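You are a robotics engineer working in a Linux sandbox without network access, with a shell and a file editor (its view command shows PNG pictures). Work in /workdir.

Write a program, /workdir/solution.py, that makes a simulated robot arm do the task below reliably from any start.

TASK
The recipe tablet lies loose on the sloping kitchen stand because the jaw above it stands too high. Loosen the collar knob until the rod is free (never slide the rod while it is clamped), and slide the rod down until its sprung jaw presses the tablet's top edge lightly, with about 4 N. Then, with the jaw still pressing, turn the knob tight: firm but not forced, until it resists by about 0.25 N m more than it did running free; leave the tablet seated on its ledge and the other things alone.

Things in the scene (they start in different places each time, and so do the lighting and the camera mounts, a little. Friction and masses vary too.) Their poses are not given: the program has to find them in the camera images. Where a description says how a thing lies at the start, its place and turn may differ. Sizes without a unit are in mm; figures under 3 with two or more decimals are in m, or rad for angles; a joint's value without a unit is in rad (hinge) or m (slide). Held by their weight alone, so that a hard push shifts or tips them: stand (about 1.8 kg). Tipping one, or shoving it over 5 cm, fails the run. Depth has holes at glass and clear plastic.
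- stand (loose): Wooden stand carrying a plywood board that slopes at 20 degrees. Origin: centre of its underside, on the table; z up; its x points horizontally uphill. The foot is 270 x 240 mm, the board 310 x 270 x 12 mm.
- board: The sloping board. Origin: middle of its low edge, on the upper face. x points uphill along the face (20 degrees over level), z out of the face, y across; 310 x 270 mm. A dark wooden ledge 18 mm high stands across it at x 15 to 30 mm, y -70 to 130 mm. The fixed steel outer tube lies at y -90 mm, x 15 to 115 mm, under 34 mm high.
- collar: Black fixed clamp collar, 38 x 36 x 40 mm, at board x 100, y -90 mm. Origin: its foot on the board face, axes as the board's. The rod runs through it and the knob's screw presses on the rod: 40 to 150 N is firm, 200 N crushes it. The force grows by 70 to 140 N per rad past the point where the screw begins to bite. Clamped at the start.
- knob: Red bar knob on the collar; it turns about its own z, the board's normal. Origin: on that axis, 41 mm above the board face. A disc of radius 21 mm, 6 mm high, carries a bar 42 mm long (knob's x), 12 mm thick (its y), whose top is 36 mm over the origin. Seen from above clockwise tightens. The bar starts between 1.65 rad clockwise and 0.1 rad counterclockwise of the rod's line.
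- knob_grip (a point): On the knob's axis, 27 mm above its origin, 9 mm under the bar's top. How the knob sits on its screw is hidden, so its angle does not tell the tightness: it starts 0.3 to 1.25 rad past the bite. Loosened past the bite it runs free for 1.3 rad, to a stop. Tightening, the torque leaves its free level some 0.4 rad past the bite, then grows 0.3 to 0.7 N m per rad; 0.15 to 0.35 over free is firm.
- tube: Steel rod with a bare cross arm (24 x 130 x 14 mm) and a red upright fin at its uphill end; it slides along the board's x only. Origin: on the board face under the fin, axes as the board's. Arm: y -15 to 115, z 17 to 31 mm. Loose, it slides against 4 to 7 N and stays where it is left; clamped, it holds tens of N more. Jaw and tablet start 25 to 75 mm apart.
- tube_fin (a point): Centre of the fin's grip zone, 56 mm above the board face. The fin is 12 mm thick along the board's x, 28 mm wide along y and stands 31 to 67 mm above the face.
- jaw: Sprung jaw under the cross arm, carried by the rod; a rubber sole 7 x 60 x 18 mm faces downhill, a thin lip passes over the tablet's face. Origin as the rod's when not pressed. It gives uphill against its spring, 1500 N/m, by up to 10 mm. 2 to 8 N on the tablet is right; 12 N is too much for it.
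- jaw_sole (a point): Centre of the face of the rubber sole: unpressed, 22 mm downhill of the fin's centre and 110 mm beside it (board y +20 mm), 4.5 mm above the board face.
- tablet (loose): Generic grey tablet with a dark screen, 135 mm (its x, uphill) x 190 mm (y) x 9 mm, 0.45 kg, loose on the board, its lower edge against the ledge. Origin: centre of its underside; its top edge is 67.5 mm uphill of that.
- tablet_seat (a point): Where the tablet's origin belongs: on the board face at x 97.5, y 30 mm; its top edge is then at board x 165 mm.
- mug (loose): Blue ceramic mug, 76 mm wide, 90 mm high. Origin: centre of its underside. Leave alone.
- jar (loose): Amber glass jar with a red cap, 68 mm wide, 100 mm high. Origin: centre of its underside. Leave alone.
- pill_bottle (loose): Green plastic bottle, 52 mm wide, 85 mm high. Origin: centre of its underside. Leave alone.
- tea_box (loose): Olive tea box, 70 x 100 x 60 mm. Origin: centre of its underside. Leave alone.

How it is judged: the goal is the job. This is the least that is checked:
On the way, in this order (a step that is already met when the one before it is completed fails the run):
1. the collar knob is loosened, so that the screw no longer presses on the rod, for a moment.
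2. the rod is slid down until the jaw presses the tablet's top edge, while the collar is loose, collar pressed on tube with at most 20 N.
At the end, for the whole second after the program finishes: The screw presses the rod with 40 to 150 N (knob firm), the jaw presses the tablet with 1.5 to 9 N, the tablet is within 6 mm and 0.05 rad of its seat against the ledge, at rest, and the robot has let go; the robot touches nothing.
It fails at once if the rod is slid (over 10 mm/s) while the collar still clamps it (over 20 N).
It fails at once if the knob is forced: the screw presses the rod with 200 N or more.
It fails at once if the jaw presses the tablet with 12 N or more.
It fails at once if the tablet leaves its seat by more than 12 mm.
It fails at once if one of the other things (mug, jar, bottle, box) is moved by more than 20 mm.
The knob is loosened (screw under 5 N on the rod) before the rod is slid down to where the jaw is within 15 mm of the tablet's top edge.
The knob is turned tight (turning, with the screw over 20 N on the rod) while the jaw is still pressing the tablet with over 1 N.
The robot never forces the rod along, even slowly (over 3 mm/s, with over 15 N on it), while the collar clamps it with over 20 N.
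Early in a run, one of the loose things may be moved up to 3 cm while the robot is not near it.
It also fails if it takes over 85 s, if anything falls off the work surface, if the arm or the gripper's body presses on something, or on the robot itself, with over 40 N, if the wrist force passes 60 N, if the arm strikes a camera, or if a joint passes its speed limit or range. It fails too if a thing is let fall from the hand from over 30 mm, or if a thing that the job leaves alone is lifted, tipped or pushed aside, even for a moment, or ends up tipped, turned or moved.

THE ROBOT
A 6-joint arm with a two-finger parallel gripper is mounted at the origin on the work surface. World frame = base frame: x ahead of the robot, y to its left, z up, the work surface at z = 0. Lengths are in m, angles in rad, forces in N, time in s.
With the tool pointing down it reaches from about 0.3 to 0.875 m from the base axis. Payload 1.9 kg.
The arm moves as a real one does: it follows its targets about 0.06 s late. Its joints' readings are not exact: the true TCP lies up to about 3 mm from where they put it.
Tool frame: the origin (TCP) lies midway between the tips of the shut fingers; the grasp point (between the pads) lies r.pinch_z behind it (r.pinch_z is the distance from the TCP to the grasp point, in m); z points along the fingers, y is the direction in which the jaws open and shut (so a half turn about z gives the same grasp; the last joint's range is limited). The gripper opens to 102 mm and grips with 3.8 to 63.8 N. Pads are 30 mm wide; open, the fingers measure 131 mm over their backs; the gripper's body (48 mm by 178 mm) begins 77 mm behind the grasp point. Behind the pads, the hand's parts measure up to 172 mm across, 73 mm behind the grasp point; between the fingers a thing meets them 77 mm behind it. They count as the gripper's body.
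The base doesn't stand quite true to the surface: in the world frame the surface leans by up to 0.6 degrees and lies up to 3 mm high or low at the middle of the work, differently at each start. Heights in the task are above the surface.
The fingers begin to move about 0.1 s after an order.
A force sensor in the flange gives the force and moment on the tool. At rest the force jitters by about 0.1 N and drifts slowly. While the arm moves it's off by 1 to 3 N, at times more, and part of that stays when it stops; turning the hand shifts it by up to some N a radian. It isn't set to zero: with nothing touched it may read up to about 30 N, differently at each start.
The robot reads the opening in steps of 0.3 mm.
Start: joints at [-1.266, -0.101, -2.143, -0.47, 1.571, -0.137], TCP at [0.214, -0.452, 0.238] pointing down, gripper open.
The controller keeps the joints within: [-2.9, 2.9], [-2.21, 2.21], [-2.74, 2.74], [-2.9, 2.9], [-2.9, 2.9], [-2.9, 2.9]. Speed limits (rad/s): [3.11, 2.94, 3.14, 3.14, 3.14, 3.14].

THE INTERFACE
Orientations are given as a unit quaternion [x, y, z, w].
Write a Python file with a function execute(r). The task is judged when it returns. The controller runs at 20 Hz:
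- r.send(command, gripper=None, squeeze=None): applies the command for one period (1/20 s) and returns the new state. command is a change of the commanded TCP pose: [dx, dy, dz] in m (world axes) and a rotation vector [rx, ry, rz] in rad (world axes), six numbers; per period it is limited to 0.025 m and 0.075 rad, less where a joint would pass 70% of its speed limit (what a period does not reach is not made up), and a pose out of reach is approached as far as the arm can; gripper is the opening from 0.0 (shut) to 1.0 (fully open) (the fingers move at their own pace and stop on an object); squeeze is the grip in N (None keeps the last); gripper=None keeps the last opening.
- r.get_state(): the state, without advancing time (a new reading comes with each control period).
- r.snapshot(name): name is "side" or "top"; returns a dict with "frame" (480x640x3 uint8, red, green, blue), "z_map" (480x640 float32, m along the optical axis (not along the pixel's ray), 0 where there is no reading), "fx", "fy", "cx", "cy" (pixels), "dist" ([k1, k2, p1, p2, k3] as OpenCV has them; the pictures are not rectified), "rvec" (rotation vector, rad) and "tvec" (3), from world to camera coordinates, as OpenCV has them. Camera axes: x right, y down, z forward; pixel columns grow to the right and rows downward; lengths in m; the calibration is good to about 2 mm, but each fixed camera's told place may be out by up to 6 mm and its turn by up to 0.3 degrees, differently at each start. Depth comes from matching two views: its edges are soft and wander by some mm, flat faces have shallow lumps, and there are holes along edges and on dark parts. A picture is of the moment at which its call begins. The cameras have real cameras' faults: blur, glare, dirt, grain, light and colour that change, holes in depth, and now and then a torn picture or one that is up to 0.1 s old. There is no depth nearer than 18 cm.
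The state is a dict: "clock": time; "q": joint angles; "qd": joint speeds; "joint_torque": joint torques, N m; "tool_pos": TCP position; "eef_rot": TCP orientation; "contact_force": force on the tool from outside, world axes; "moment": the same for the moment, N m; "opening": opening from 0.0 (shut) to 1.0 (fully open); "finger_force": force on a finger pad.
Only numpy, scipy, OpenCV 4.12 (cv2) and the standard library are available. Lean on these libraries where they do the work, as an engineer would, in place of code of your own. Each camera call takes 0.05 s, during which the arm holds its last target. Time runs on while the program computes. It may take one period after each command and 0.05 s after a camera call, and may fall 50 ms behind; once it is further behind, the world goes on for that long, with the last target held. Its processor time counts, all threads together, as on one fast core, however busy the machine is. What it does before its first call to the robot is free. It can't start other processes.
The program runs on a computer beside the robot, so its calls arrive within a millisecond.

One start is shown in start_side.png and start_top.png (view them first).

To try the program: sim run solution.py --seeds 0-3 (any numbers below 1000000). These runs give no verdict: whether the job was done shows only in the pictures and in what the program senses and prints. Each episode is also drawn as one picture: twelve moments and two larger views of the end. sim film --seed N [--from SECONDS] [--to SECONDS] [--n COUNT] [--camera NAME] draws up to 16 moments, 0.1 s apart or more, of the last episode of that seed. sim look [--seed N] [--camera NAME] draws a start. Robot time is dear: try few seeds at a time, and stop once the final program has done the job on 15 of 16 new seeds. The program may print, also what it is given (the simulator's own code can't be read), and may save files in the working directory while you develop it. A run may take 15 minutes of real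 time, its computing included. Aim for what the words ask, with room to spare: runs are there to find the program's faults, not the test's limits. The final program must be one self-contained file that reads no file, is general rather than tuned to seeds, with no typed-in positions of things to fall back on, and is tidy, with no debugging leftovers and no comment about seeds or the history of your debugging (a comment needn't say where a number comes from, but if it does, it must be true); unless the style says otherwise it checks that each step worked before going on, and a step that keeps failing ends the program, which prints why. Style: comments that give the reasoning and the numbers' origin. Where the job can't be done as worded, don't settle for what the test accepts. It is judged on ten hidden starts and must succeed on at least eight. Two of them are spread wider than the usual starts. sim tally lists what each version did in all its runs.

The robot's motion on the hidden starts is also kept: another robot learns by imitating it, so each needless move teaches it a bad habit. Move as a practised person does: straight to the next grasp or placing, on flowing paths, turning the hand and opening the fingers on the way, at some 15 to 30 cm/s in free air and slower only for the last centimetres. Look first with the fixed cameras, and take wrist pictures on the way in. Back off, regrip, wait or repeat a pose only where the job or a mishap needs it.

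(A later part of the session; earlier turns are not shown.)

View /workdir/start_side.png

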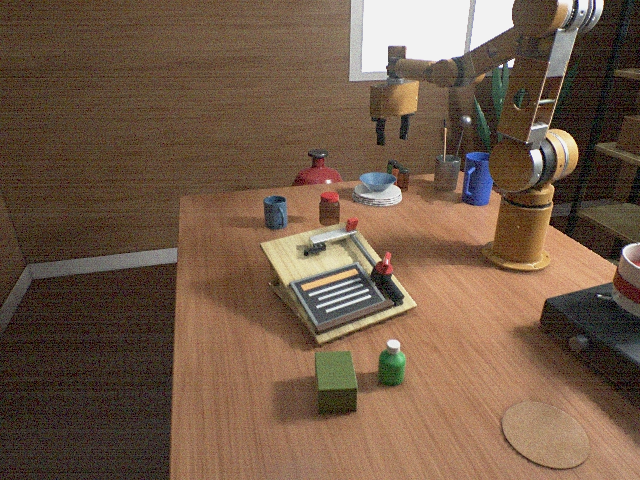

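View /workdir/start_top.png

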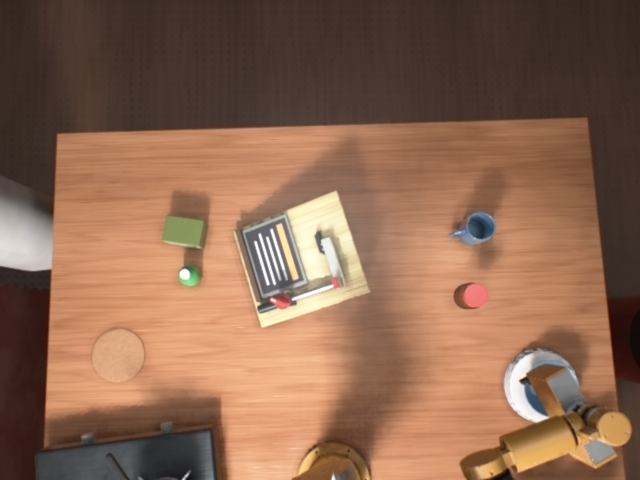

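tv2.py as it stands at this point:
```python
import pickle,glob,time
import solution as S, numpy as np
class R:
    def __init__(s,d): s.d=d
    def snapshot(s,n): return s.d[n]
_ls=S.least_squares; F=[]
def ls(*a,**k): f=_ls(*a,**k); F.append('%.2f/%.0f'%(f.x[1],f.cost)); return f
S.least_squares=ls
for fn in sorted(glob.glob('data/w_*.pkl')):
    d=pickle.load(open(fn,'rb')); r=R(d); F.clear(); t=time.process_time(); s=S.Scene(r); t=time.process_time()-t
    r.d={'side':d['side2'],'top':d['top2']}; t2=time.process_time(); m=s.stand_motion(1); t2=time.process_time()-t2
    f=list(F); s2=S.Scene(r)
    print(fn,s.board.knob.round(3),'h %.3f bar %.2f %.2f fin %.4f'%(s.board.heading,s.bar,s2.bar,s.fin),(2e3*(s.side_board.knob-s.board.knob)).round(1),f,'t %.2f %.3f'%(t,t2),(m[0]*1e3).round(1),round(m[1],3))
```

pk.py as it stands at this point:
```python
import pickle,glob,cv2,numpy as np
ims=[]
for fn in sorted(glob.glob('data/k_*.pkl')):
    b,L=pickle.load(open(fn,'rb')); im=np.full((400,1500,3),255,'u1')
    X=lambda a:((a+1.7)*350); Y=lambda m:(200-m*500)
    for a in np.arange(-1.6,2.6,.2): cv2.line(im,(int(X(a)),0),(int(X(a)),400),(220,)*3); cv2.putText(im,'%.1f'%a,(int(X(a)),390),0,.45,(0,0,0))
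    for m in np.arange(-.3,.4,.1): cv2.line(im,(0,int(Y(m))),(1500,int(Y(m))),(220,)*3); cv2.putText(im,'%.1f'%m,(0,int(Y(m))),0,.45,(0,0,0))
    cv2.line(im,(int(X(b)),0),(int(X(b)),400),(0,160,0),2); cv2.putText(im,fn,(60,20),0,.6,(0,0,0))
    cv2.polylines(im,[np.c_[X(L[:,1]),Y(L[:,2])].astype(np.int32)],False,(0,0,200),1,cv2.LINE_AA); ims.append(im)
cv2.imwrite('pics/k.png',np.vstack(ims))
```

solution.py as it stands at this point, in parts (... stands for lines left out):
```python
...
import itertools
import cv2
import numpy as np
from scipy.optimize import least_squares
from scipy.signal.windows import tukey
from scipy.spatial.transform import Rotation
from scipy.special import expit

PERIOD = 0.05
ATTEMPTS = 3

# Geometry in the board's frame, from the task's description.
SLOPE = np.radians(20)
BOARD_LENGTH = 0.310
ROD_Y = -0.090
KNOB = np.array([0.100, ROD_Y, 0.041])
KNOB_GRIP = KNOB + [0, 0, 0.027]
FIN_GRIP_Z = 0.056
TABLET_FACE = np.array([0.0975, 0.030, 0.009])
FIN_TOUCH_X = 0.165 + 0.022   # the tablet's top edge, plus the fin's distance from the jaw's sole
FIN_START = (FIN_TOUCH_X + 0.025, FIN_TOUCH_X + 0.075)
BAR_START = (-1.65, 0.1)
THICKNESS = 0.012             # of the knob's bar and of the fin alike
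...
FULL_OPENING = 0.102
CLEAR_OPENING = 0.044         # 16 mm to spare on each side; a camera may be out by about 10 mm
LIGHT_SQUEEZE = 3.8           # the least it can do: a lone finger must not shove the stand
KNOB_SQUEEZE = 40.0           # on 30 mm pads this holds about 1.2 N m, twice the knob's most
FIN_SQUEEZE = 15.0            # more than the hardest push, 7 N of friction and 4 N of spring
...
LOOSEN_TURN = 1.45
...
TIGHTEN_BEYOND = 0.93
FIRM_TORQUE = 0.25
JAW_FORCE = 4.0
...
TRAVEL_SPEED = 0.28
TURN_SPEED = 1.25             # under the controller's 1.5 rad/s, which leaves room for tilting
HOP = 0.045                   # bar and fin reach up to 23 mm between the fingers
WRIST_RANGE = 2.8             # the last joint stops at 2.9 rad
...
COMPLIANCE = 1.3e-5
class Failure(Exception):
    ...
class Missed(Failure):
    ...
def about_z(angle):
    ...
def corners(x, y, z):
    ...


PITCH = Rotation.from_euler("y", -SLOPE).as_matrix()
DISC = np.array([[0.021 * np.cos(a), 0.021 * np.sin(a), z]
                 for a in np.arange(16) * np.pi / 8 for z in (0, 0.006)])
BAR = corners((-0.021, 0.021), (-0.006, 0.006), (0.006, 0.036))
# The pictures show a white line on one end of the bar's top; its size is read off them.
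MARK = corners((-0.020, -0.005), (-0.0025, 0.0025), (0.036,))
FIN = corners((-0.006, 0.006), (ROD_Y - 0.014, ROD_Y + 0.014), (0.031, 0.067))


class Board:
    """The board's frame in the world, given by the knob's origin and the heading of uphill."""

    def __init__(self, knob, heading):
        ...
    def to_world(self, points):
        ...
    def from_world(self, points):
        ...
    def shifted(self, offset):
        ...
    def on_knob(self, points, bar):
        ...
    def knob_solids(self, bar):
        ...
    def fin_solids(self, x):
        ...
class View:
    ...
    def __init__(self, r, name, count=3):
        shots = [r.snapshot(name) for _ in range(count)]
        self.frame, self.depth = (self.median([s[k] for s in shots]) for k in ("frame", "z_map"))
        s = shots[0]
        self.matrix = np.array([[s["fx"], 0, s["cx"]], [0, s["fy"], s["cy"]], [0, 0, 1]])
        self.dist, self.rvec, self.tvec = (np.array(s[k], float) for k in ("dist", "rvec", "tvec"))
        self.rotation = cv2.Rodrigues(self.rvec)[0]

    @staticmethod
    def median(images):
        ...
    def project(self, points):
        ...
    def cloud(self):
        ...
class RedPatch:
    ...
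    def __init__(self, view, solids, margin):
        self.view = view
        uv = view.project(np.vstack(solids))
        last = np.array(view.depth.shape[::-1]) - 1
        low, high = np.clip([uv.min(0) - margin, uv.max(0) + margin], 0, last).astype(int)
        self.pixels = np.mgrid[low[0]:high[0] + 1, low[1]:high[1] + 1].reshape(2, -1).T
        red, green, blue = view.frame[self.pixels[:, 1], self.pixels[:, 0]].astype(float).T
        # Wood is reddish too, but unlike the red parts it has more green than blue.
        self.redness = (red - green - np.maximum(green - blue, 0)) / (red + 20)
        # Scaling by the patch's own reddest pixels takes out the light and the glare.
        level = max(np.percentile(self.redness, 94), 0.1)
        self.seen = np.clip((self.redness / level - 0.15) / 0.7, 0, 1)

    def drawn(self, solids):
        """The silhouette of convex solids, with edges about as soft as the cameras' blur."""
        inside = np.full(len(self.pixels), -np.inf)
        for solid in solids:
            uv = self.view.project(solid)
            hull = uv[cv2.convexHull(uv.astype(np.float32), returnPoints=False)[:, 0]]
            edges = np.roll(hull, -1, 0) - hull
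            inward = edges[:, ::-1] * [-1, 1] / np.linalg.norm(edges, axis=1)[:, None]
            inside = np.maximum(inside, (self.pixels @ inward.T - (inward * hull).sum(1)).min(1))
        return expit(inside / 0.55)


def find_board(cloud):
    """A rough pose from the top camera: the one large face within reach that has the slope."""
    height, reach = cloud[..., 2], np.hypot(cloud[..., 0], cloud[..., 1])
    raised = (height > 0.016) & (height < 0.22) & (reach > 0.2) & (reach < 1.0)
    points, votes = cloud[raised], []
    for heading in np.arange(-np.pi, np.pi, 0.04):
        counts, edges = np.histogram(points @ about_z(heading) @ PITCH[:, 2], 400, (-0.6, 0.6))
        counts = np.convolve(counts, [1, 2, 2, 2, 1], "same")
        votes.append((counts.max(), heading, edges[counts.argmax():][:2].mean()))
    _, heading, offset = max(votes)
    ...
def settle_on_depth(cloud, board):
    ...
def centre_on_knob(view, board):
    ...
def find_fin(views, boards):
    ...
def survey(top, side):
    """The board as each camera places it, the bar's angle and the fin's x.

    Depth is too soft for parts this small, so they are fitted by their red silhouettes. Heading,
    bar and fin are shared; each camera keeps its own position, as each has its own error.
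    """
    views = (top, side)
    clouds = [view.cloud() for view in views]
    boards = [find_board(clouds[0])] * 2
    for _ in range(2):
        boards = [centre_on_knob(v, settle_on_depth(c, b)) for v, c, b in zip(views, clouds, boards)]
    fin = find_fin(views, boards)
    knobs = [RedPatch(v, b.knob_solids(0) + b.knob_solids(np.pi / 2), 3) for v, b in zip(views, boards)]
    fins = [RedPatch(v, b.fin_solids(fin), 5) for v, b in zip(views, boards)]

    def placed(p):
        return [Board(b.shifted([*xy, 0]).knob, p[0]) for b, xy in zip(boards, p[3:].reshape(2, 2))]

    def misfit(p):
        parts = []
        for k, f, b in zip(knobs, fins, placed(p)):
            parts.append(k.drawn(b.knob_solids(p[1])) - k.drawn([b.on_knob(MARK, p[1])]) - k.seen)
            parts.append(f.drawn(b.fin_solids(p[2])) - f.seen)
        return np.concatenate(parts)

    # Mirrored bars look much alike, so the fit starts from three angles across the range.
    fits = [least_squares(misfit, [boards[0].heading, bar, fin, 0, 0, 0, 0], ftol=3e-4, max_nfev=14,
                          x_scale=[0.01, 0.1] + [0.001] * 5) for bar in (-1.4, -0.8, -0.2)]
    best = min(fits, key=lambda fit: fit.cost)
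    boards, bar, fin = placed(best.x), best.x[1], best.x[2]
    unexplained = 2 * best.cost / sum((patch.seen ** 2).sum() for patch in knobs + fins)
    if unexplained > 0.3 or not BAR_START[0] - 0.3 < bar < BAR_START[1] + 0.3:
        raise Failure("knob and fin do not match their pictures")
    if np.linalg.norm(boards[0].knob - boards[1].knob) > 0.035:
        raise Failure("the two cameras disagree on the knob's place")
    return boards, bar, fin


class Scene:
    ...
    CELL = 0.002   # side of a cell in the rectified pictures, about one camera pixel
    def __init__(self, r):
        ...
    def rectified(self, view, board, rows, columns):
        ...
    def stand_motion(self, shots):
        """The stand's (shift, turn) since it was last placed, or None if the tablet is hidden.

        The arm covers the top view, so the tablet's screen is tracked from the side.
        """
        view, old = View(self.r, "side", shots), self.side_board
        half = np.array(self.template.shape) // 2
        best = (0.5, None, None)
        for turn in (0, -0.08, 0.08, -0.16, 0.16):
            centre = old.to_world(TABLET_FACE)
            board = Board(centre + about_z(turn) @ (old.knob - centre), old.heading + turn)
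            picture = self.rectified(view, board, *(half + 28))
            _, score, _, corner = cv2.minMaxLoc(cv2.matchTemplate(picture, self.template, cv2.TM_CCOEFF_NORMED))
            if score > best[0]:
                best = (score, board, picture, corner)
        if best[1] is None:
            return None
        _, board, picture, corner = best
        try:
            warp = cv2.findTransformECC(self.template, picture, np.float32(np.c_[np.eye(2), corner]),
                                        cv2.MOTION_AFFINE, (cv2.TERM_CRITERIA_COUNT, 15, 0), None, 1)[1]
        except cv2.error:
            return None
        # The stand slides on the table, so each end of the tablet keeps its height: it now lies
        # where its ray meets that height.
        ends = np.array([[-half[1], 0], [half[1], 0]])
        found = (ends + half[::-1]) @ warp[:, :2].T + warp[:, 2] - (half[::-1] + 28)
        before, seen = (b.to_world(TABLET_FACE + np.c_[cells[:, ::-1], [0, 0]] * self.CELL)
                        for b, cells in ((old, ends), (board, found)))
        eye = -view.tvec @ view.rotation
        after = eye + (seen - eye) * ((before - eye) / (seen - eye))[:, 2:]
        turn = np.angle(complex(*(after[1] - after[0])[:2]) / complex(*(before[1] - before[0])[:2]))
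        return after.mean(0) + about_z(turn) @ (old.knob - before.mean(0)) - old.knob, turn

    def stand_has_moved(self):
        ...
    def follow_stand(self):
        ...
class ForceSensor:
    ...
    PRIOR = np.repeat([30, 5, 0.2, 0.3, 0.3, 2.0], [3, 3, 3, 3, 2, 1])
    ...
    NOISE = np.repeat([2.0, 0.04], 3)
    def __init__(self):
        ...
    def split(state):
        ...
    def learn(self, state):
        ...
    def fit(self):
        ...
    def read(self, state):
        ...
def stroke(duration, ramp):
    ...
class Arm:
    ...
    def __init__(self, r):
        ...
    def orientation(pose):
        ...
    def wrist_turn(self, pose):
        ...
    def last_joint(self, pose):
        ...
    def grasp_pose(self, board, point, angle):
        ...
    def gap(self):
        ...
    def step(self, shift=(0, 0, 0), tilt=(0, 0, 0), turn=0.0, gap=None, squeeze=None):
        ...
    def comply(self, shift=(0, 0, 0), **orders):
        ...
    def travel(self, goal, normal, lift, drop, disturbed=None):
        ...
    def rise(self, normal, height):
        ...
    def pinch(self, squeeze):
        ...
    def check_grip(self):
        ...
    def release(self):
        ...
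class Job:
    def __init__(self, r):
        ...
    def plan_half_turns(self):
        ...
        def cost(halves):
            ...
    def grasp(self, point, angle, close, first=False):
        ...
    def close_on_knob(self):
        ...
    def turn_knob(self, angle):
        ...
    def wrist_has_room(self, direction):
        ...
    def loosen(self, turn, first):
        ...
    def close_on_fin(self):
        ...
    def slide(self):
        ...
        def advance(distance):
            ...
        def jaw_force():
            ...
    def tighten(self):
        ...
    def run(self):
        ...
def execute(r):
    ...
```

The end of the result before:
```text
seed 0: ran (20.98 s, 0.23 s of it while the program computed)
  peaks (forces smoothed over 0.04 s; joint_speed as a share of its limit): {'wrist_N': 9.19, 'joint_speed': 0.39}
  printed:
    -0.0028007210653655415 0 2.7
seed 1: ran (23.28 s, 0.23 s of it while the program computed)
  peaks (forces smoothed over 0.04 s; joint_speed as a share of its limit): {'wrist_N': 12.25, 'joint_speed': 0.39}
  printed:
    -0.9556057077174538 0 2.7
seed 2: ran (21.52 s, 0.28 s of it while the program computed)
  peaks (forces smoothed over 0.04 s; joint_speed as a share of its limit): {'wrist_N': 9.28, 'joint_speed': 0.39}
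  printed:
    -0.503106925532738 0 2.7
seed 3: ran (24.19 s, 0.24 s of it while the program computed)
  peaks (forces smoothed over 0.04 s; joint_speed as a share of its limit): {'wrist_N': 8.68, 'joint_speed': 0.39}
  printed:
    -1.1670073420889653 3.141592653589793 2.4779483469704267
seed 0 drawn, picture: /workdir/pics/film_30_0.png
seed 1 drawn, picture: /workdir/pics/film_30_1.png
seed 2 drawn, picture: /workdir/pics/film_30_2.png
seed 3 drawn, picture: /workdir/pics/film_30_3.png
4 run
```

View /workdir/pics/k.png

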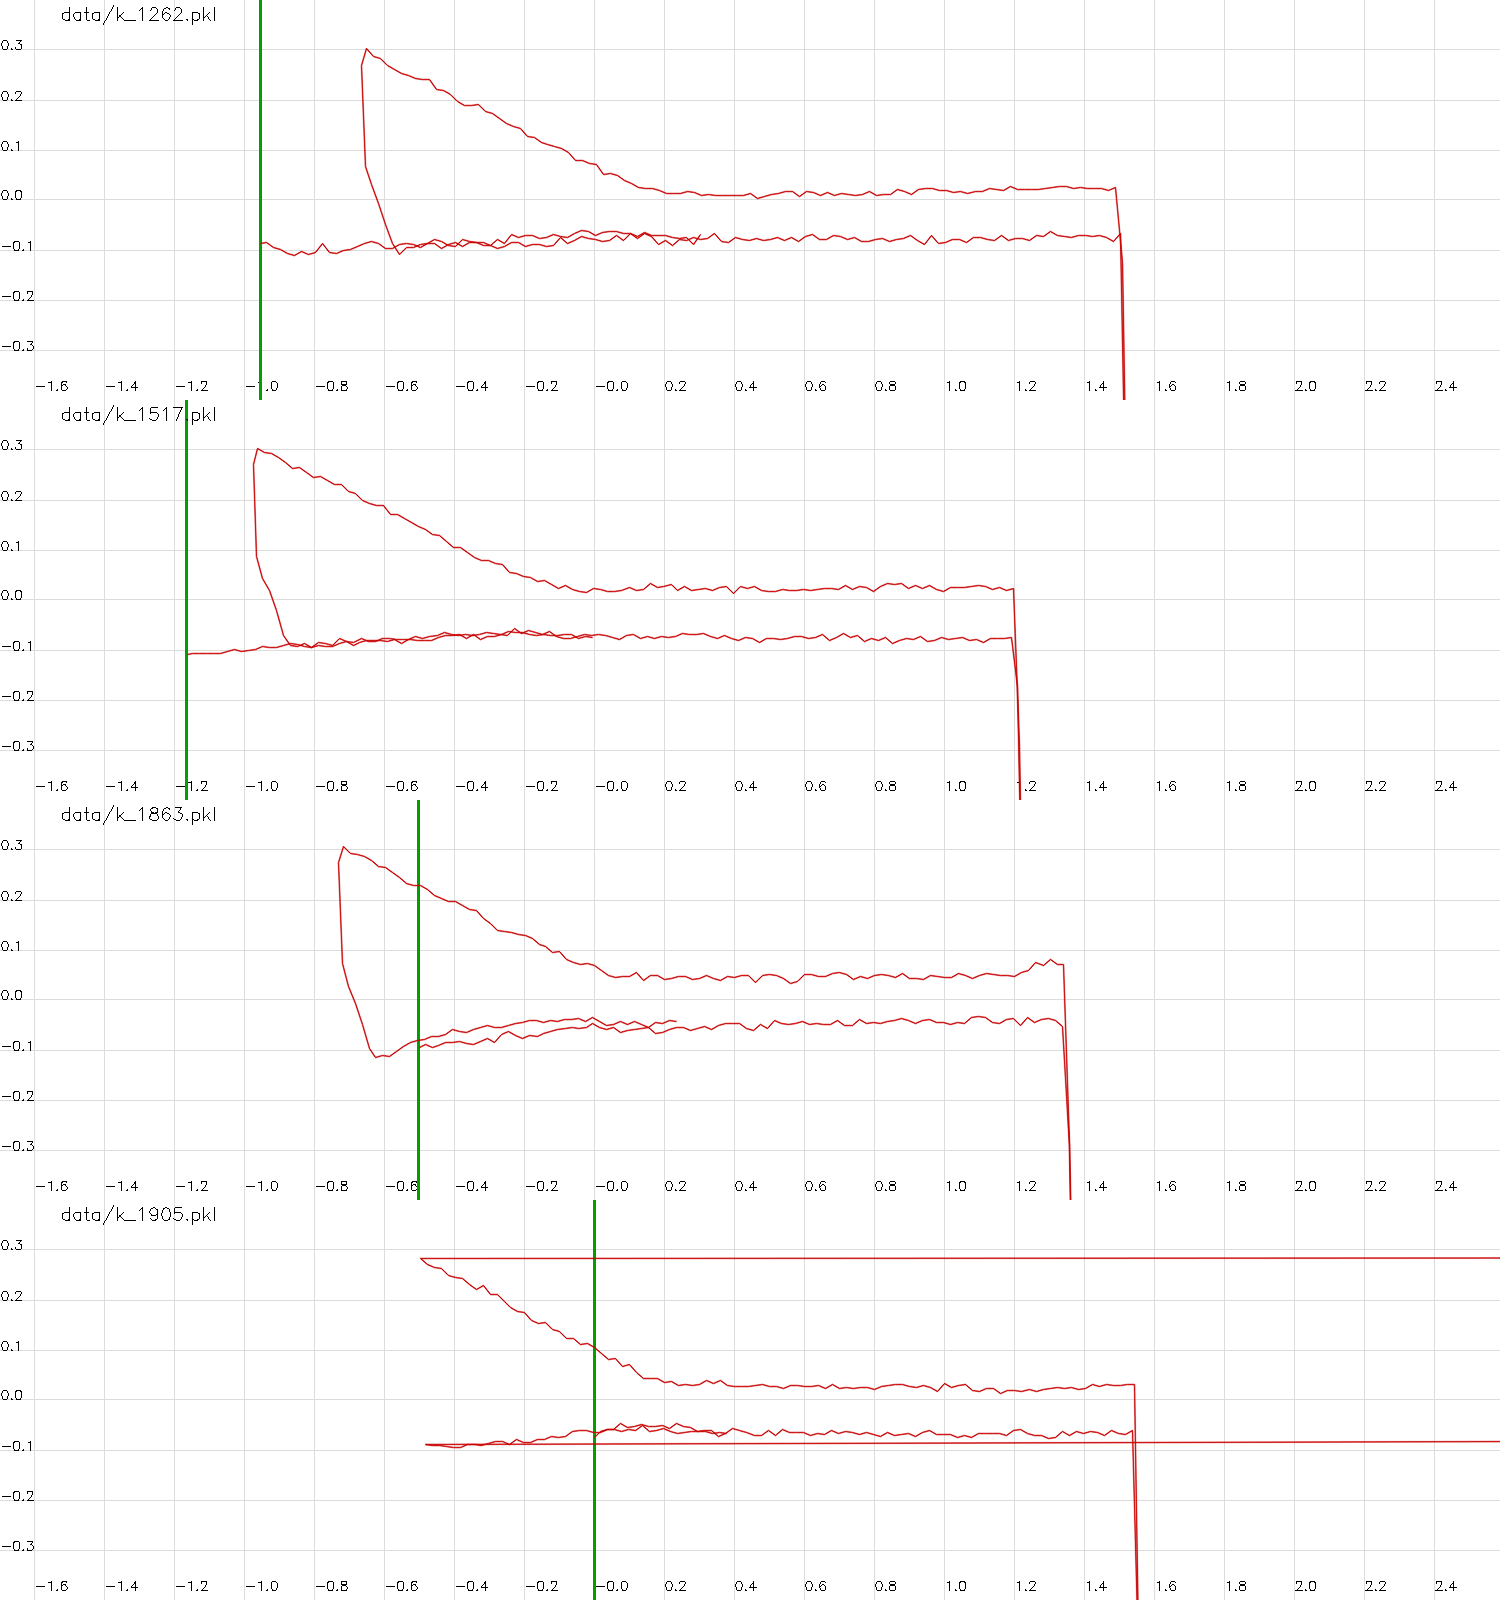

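```bash
cd /workdir; cat >> pk.py <<'E'
from solution import *
for im,fn in zip(ims,sorted(glob.glob('data/k_*.pkl'))):
    d=pickle.load(open(fn.replace('k_','r_'),'rb')); b=Board(d['knob'],d['heading'])
    L=[l for l in d['log'] if l['tag']=='tighten']
    x=Rotation.from_quat([l['eef_rot'] for l in L]).apply([1,0,0])@b.axes; a=np.unwrap(np.arctan2(x[:,1],x[:,0])); a-=np.pi*round((a[-1]-d['endbar'])/np.pi)
    cv2.polylines(im,[np.c_[X(a),Y(np.array([l['moment']@b.normal for l in L]))].astype(np.int32)],False,(200,0,0),1,cv2.LINE_AA)
cv2.imwrite('pics/k.png',np.vstack(ims))
E
python3 pk.py
```

View /workdir/pics/k.png

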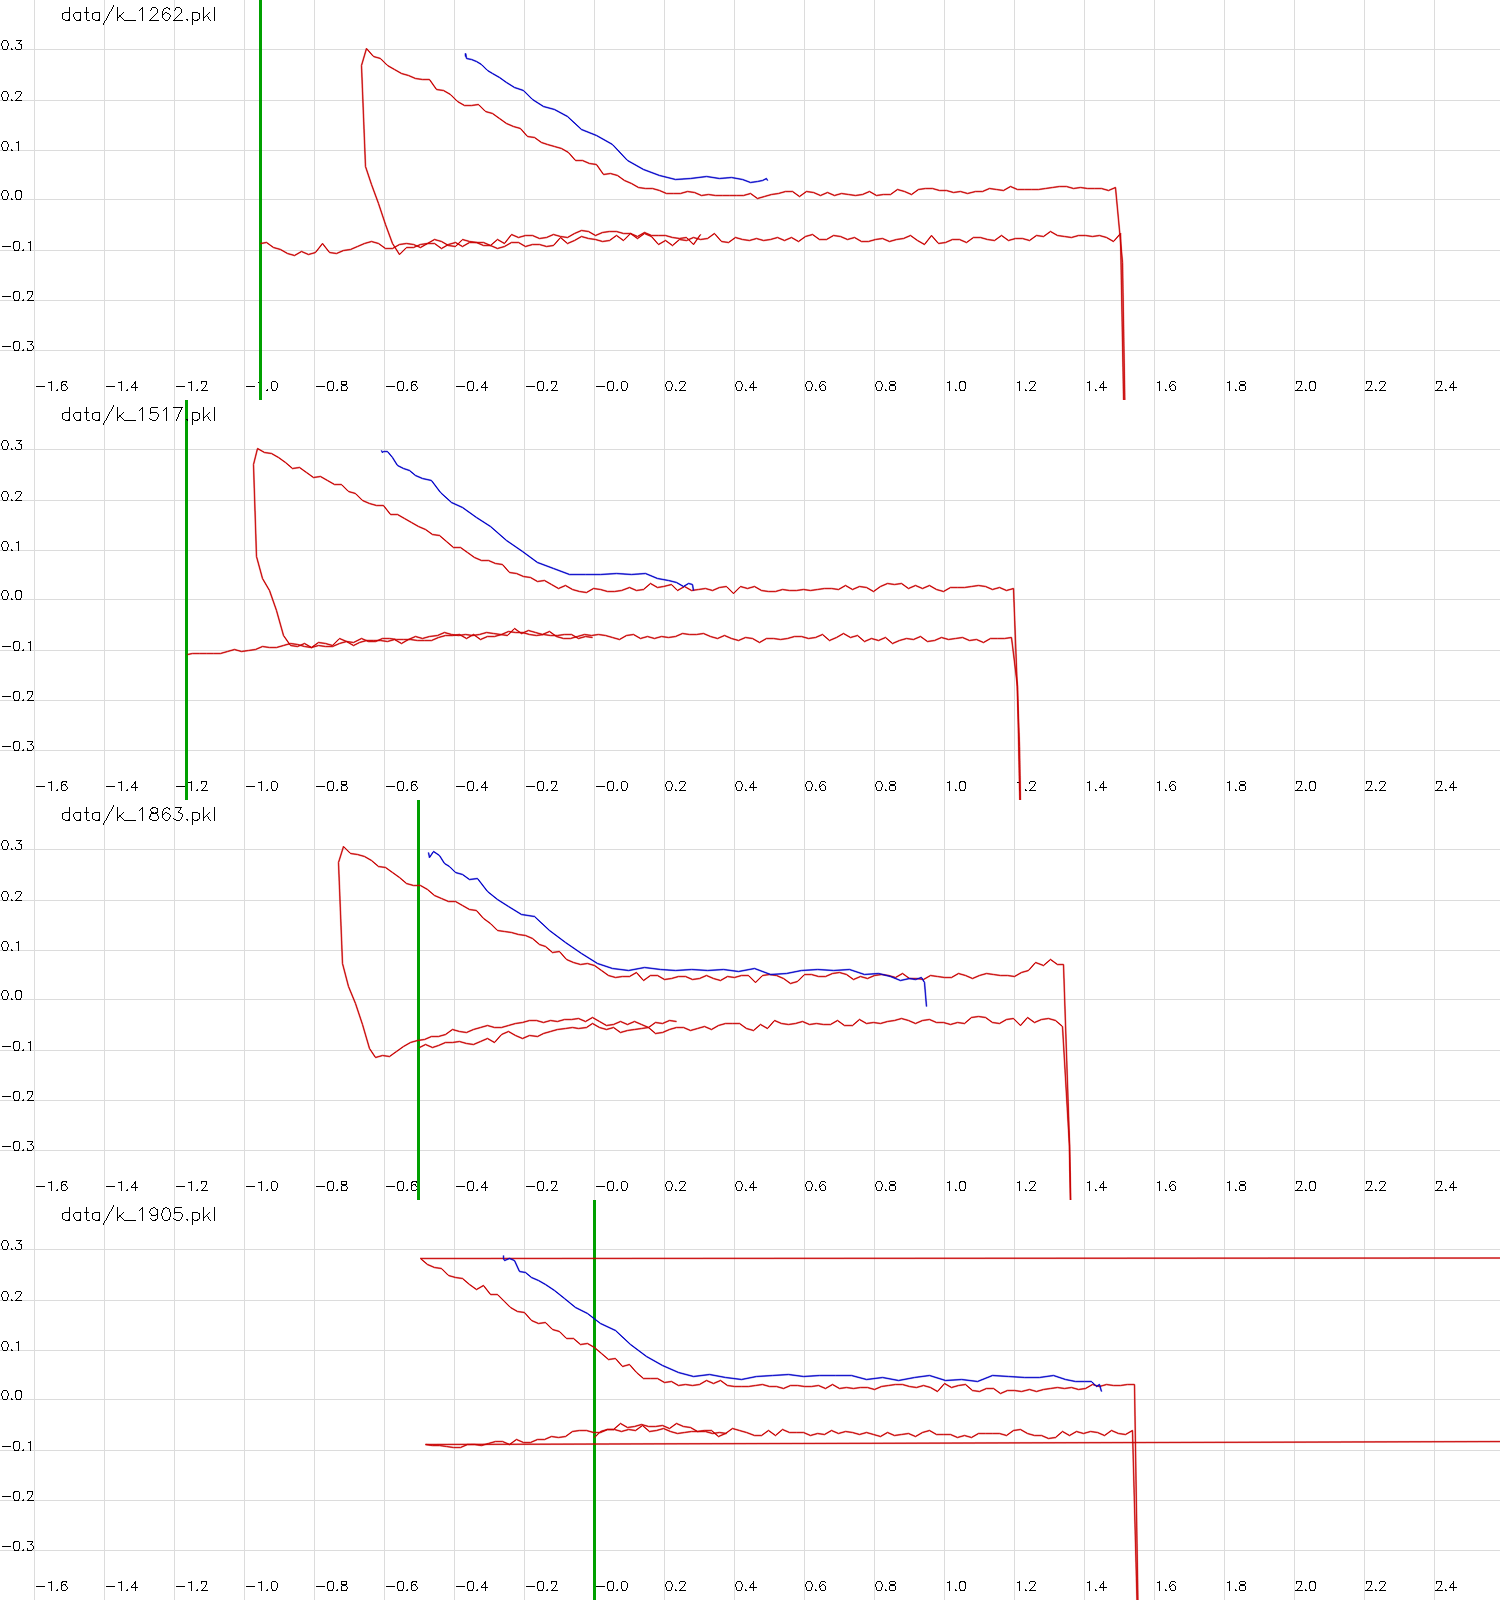

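```bash
cd /workdir; cat > ang_tail.py <<'E'

import pickle
def execute(r):
    j=Job(r); a,s=j.arm,j.scene; out=[]; home=a.pose.copy(); print(round(s.bar,2))
    for k,d in enumerate((0.03,0.17,0.2,0.25)):
        j.lift=0
        j.grasp(KNOB_GRIP,s.bar+j.loosen_half,j.close_on_knob,True)
        for sh in stroke(0.6,1): j.turn_knob(sh*d)
        a.comply(); a.comply(); a.release()
        g=a.pose.copy(); g[:3]=[0.3,-0.3,0.26]
        a.travel(g,s.board.normal,0.07,0.0)
        out.append((s.bar,{n:[r.snapshot(n) for i in range(3)] for n in('top','side')}))
        print('true %.2f'%s.bar)
    pickle.dump(out,open('/workdir/data/a_%d.pkl'%round(-s.board.heading*1000),'wb'))
E
cat solution.py ang_tail.py > ang.py; sim run ang.py --seeds 17-18 | grep -v drawn;  sim run ang.py --seeds 5 | grep -v drawn
cat > ta.py <<'E'
import pickle,glob,time,cv2
import solution as S, numpy as np
class R:
    def __init__(s,d): s.d=d; s.i=0
    def snapshot(s,n): s.i+=1; return s.d[n][s.i%3]
_ls=S.least_squares; F=[]
def ls(*a,**k): f=_ls(*a,**k); F.append('%.2f/%.1f'%(f.x[1],f.cost)); return f
S.least_squares=ls; rows=[]
for fn in sorted(glob.glob('data/a_*.pkl')):
  row=[];row2=[]
  for true,d in pickle.load(open(fn,'rb')):
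    r=R(d); F.clear(); vs=S.View(r,'top'),S.View(r,'side'); bs,bar,fin=S.survey(*vs)
    print(fn,'true %.2f err %.2f'%(true,bar-true),F)
    for v,b in zip(vs,bs):
        P=S.RedPatch(v,b.knob_solids(0)+b.knob_solids(1.57),3); c=P.pixels.mean(0).astype(int)-15
        im=cv2.resize(v.frame[c[1]:c[1]+30,c[0]:c[0]+30,::-1],None,fx=8,fy=8,interpolation=cv2.INTER_CUBIC)
        rd=np.zeros((480,640)); rd[P.pixels[:,1],P.pixels[:,0]]=P.seen
        rd=cv2.cvtColor(cv2.resize((rd[c[1]:c[1]+30,c[0]:c[0]+30]*255).astype('u1'),None,fx=8,fy=8,interpolation=0),8)
        for s in b.knob_solids(true)+[b.on_knob(S.MARK,true)]:
            for x in(im,rd): cv2.polylines(x,[cv2.convexHull(((v.project(s)-c+.5)*8).astype(np.int32))],True,(0,255,0))
        row.append(im); row2.append(rd)
  rows+=[np.hstack(row),np.hstack(row2)]
cv2.imwrite('pics/fit.png',np.vstack(rows))
E
OMP_NUM_THREADS=1 python3 ta.py
```

View /workdir/pics/fit.png

```text
seed 17: ran (29.65 s, 0.25 s of it while the program computed)
  peaks (forces smoothed over 0.04 s; joint_speed as a share of its limit): {'wrist_N': 9.2, 'joint_speed': 0.29}
  printed:
    -1.41
    true -1.38
    true -1.21
    true -1.01
    true -0.76
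seed 18: ran (32.72 s, 0.27 s of it while the program computed)
  peaks (forces smoothed over 0.04 s; joint_speed as a share of its limit): {'wrist_N': 10.64, 'joint_speed': 0.26}
  printed:
    -1.4
    true -1.37
    true -1.20
    true -1.00
    true -0.75
2 run
seed 5: ran (32.03 s, 0.23 s of it while the program computed)
  peaks (forces smoothed over 0.04 s; joint_speed as a share of its limit): {'wrist_N': 14.29, 'joint_speed': 0.35}
  printed:
    -0.21
    true -0.18
    true -0.01
    true 0.19
    true 0.44
1 run
data/a_1670.pkl true -1.38 err -0.00 ['-1.38/32.0', '-1.32/32.1', '-0.28/53.4']
data/a_1670.pkl true -1.21 err 0.05 ['-1.16/34.6', '-1.15/34.6', '-0.41/51.2']
data/a_1670.pkl true -1.01 err 0.01 ['-1.00/31.3', '-0.97/31.3', '-0.94/31.5']
data/a_1670.pkl true -0.76 err 0.05 ['-0.71/40.1', '-0.71/40.2', '-0.68/40.2']
data/a_1711.pkl true -0.18 err -0.02 ['-0.66/56.9', '-0.21/34.7', '-0.20/34.7']
data/a_1711.pkl true -0.01 err -0.02 ['-0.79/66.3', '-0.04/35.9', '-0.04/35.9']
data/a_1711.pkl true 0.19 err 0.03 ['-0.92/74.7', '0.19/33.1', '0.22/33.0']
data/a_1711.pkl true 0.44 err -0.06 ['-1.21/73.9', '0.04/43.8', '0.37/34.5']
data/a_1869.pkl true -1.37 err -0.15 ['-1.51/24.5', '-1.41/25.0', '-0.21/46.0']
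data/a_1869.pkl true -1.20 err 0.14 ['-1.10/26.9', '-1.05/26.8', '-0.68/35.3']
data/a_1869.pkl true -1.00 err 0.10 ['-0.89/27.1', '-0.89/27.1', '-0.87/27.2']
data/a_1869.pkl true -0.75 err 0.12 ['-0.63/27.1', '-0.63/27.1', '-0.62/27.1']
```

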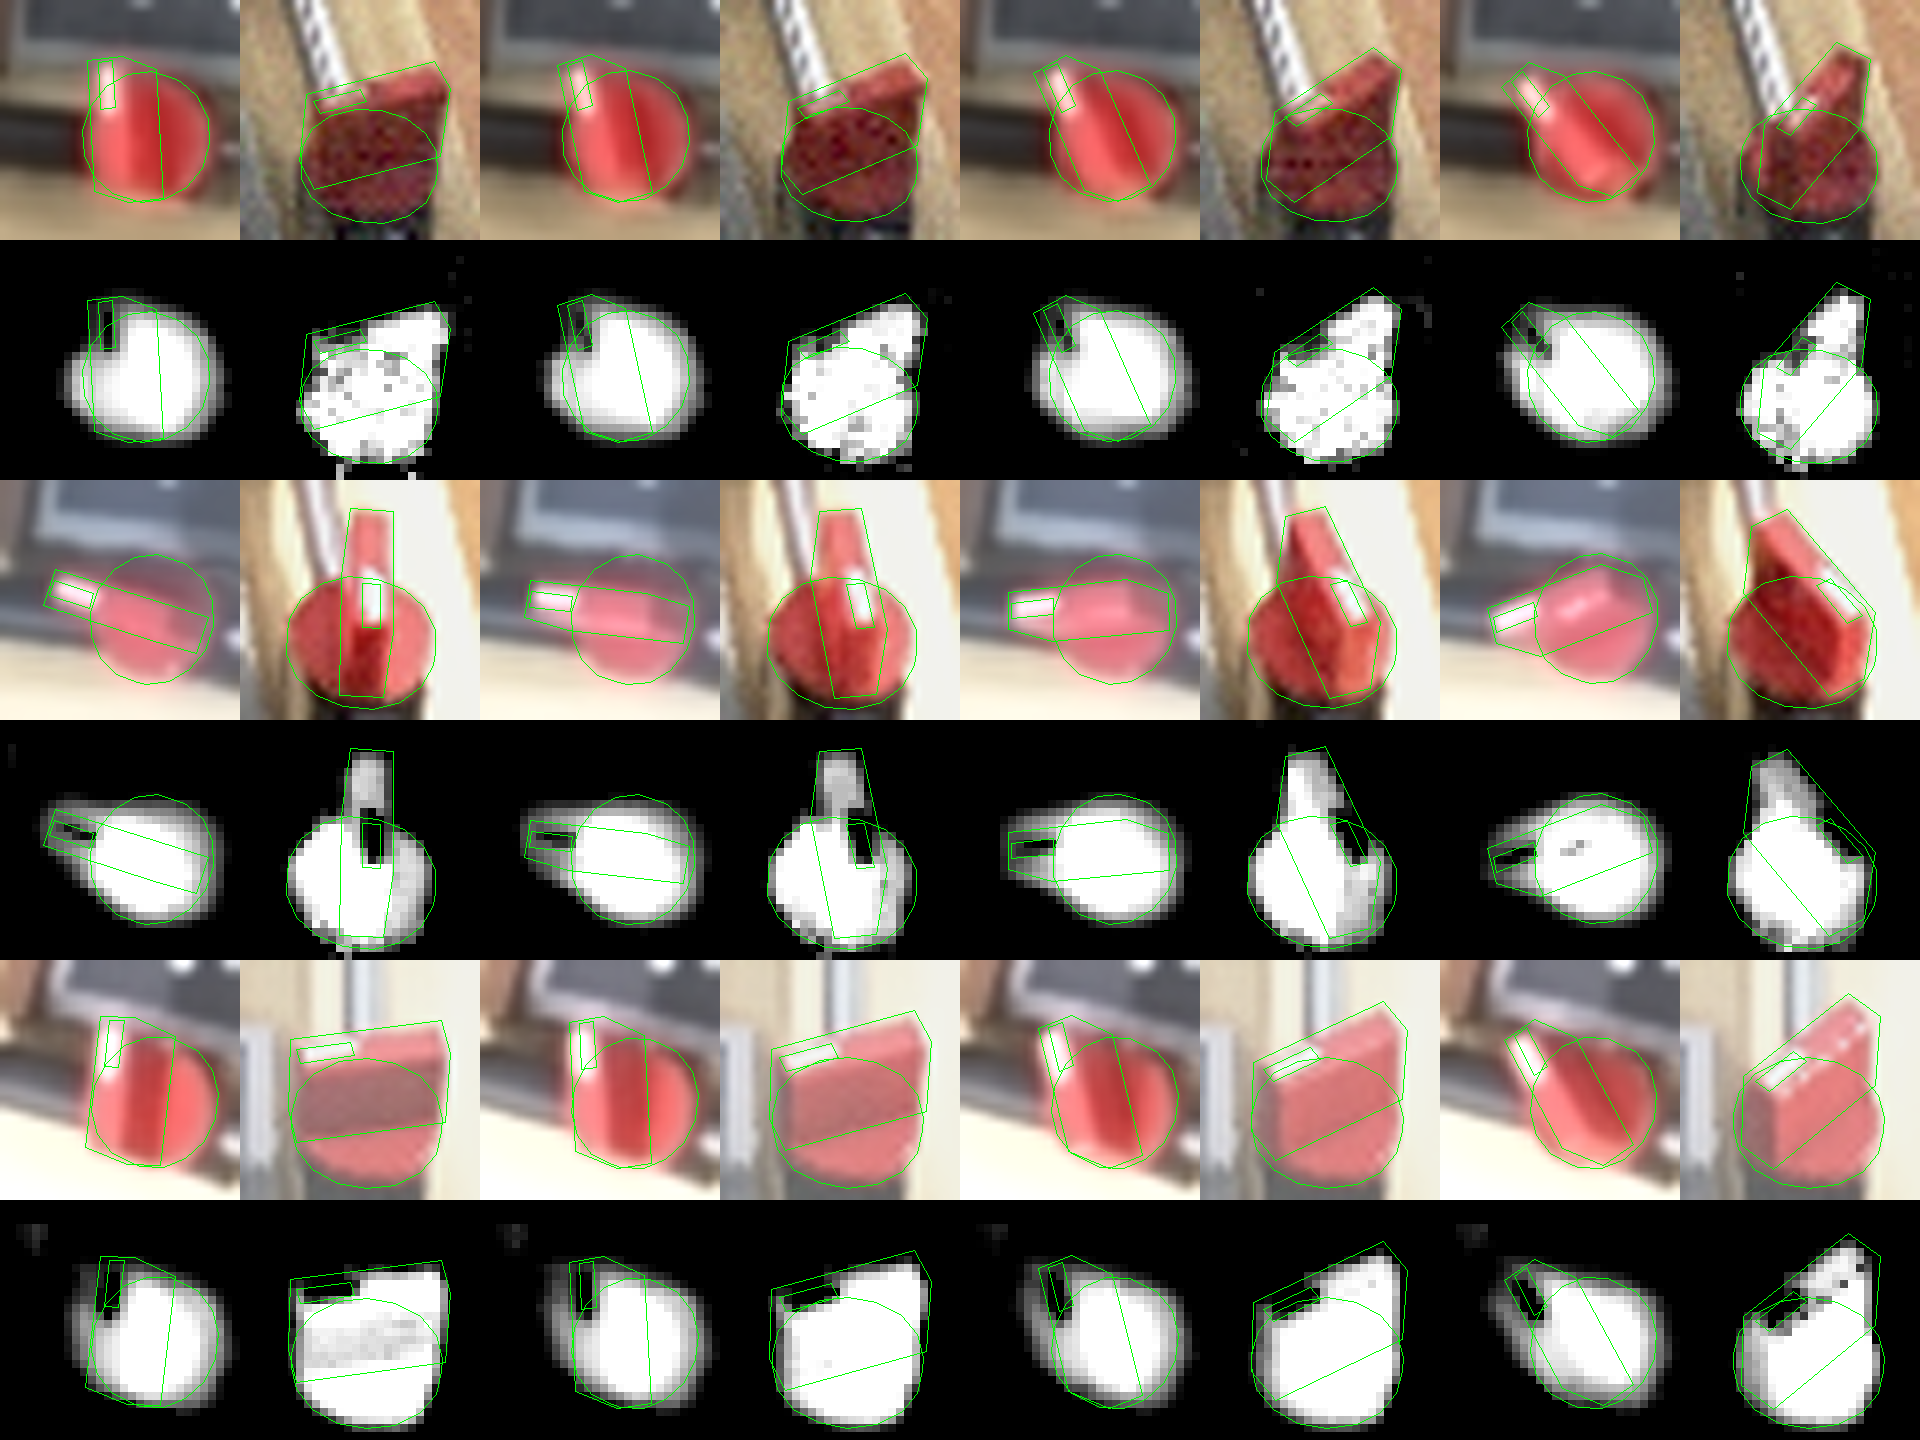

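```bash
cd /workdir; python3 - <<'E'
s=open('solution.py').read()
s=s.replace("MARK = corners((-0.020, -0.005), (-0.0025, 0.0025), (0.036,))","MARK = corners((-0.020, -0.003), (-0.0025, 0.0025), (0.036,))")
s=s.replace('''        red, green, blue = view.frame[self.pixels[:, 1], self.pixels[:, 0]].astype(float).T
''','''        self.colours = view.frame[self.pixels[:, 1], self.pixels[:, 0]].astype(float)
        red, green, blue = self.colours.T
''')
s=s.replace('''        self.rotation = cv2.Rodrigues(self.rvec)[0]
''','''        self.rotation = cv2.Rodrigues(self.rvec)[0]
        self.eye = -self.tvec @ self.rotation
''')
s=s.replace('''        eye = -view.tvec @ view.rotation
        after = eye + (seen - eye) * ((before - eye) / (seen - eye))[:, 2:]''','''        after = view.eye + (seen - view.eye) * ((before - view.eye) / (seen - view.eye))[:, 2:]''')
s=s.replace('''        return expit(inside / 0.55)
''','''        return expit(inside / 0.55)

    def shading_misfit(self, board, bar, weights):
        """What is left of the knob's pixels once each visible face has its best plain colour."""
        towards = (self.view.eye - board.knob) @ board.axes @ about_z(bar)
        faces = [BAR[BAR[:, axis] * towards[axis] > 0] for axis in (0, 1)]
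        parts = [DISC, BAR, BAR[BAR[:, 2] == BAR[:, 2].max()], MARK, *faces]
        disc, *rest = (self.drawn([board.on_knob(part, bar)]) for part in parts)
        shapes = np.c_[np.ones_like(disc), np.maximum(disc, rest[0]), *rest] * weights[:, None]
        colours = self.colours * weights[:, None]
        left = colours - shapes @ np.linalg.lstsq(shapes, colours, rcond=None)[0]
        return left.ravel() / np.sqrt(np.cov(self.colours.T, aweights=weights ** 2).trace())
''')
a=s.index("    # Mirrored bars look"); b=s.index("    if unexplained >")
s=s[:a]+'''    def refine(residuals, guess, rounds):
        return least_squares(residuals, guess, x_scale=[0.01, 0.1] + [0.001] * 5, ftol=1e-3, max_nfev=rounds)

    # Mirrored bars look much alike, so the fit starts from three angles across the range.
    outline = min((refine(misfit, [boards[0].heading, bar, fin, 0, 0, 0, 0], 6) for bar in (-1.4, -0.8, -0.2)),
                  key=lambda fit: fit.cost)
    # Seen broadside, the outline leaves 0.15 rad open; the edges between the faces settle that.
    masks = [k.drawn(b.knob_solids(outline.x[1])) ** 2 for k, b in zip(knobs, placed(outline.x))]

    def full_misfit(p):
        shading = [WS*k.shading_misfit(b, p[1], mask) for k, b, mask in zip(knobs, placed(p), masks)]
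        return np.concatenate([misfit(p), *shading])

    best = refine(full_misfit, outline.x, 10).x
    boards, bar, fin = placed(best), best[1], best[2]
    unexplained = 2 * outline.cost / sum((patch.seen ** 2).sum() for patch in knobs + fins)
'''+s[b:]
s=s.replace("PERIOD = 0.05\n","PERIOD = 0.05\nimport os;WS=float(os.environ.get('WS',1))\n")
open('solution.py','w').write(s)
E
for w in 0.5 1 2; do WS=$w OMP_NUM_THREADS=1 python3 ta.py | awk '{printf "%s ",$5}'; echo; done;  OMP_NUM_THREADS=1 python3 ta.py; OMP_NUM_THREADS=1 python3 tv2.py
```

```text
-0.02 0.02 0.02 0.05 -0.04 -0.02 0.03 -0.06 -0.06 0.02 0.01 0.05 
-0.01 0.02 0.02 0.05 -0.08 -0.02 0.02 -0.14 -0.04 -0.01 -0.02 0.00 
-0.01 0.01 0.02 0.04 -0.12 -0.05 0.02 -0.17 -0.03 -0.02 -0.03 -0.01 
data/a_1670.pkl true -1.38 err -0.01 ['-1.38/31.9', '-1.19/33.2', '-0.25/54.1', '-1.39/67.6']
data/a_1670.pkl true -1.21 err 0.02 ['-1.17/34.7', '-1.09/35.0', '-0.27/53.7', '-1.19/71.2']
data/a_1670.pkl true -1.01 err 0.02 ['-1.03/31.4', '-0.97/31.3', '-0.46/45.0', '-0.99/65.1']
data/a_1670.pkl true -0.76 err 0.05 ['-0.86/42.1', '-0.71/40.1', '-0.42/46.7', '-0.71/78.0']
data/a_1711.pkl true -0.18 err -0.08 ['-1.20/74.8', '-0.26/34.8', '-0.20/33.9', '-0.26/107.2']
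data/a_1711.pkl true -0.01 err -0.02 ['-1.19/75.8', '-0.31/43.8', '-0.09/35.7', '-0.04/113.1']
data/a_1711.pkl true 0.19 err 0.02 ['-1.17/78.9', '-0.30/54.3', '0.10/35.7', '0.21/85.4']
data/a_1711.pkl true 0.44 err -0.14 ['-1.30/75.3', '-0.44/59.2', '0.08/43.2', '0.29/102.5']
data/a_1869.pkl true -1.37 err -0.04 ['-1.50/23.9', '-1.14/27.8', '-0.20/46.2', '-1.41/55.3']
data/a_1869.pkl true -1.20 err -0.01 ['-1.31/28.0', '-1.04/26.3', '-0.33/43.7', '-1.21/59.8']
data/a_1869.pkl true -1.00 err -0.02 ['-1.12/30.7', '-0.89/26.6', '-0.47/37.2', '-1.01/64.0']
data/a_1869.pkl true -0.75 err 0.00 ['-0.90/33.2', '-0.63/26.5', '-0.49/29.2', '-0.74/62.5']
data/w_14610.pkl [ 0.571 -0.017  0.091] h -1.361 bar -0.88 -0.88 fin 0.2125 [ -3.2  -4.  -15.2] ['-0.89/28', '-0.81/27', '-0.55/33', '-0.88/54'] t 0.27 0.014 [ 0.3  0.  -0. ] 0.0
data/w_1474.pkl [0.494 0.139 0.094] h -1.373 bar -0.94 -0.95 fin 0.2180 [-2.8 -3.8  7.1] ['-0.97/18', '-0.93/18', '-0.54/32', '-0.94/60'] t 0.27 0.016 [ 0.1  0.1 -0. ] -0.001
data/w_18617.pkl [0.54  0.263 0.096] h -1.794 bar -0.84 -0.84 fin 0.2582 [ 2.6 -4.3  2.2] ['-0.87/32', '-0.78/31', '-0.62/35', '-0.84/68'] t 0.32 0.016 [ 0.3 -0.1  0. ] 0.0
data/w_20135.pkl [0.547 0.162 0.093] h -1.866 bar -1.30 -1.28 fin 0.2367 [-3.   2.2 -1.8] ['-1.40/26', '-1.07/27', '-0.28/46', '-1.30/70'] t 0.34 0.016 [0. 0. 0.] 0.0
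data/w_26831.pkl [0.562 0.081 0.093] h -1.883 bar -0.12 -0.11 fin 0.2363 [-0.3 -1.3 -3.2] ['-1.42/55', '-0.29/23', '-0.07/15', '-0.12/63'] t 0.29 0.015 [ 0.4 -0.2  0. ] 0.0
data/w_28748.pkl [0.432 0.047 0.098] h -1.675 bar -0.78 -0.78 fin 0.2156 [ 8.2 -0.5 -4.9] ['-0.89/29', '-0.67/23', '-0.60/24', '-0.78/52'] t 0.32 0.014 [ 0.3 -0.  -0. ] -0.0
data/w_28842.pkl [0.549 0.148 0.094] h -1.311 bar -0.58 -0.58 fin 0.2358 [ 6.9 -8.3 -4.4] ['-0.93/44', '-0.52/25', '-0.52/25', '-0.58/87'] t 0.34 0.015 [0.2 0.1 0. ] -0.0
data/w_31467.pkl [0.51  0.217 0.092] h -1.896 bar -0.75 -0.74 fin 0.2589 [16.4  2.8  5.2] ['-0.97/35', '-0.71/27', '-0.58/30', '-0.75/77'] t 0.32 0.016 [0.1 0.2 0. ] -0.0
data/w_3234.pkl [0.521 0.057 0.097] h -1.667 bar -1.43 -1.42 fin 0.2493 [ 5.4 -2.9  6.6] ['-1.39/33', '-1.22/34', '-0.22/57', '-1.43/70'] t 0.25 0.015 [-0.1 -0.2  0. ] 0.002
data/w_35531.pkl [0.477 0.148 0.097] h -1.732 bar -0.57 -0.56 fin 0.2584 [ -8.5 -11.2  -2.8] ['-0.86/33', '-0.47/17', '-0.44/17', '-0.57/67'] t 0.37 0.015 [ 0.3 -0.1  0. ] 0.0
data/w_4597.pkl [0.509 0.192 0.093] h -1.869 bar -0.06 -0.05 fin 0.2271 [ 2.9 -6.4  4.4] ['-1.48/65', '-0.27/31', '-0.03/20', '-0.06/72'] t 0.35 0.014 [ 0.5 -0.1 -0. ] -0.001
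data/w_59007.pkl [0.491 0.146 0.091] h -1.810 bar -0.08 -0.08 fin 0.2345 [ 5.  -0.7  9.3] ['-1.36/61', '-0.29/30', '-0.05/22', '-0.08/65'] t 0.29 0.013 [ 0.1  0.  -0. ] -0.0
```

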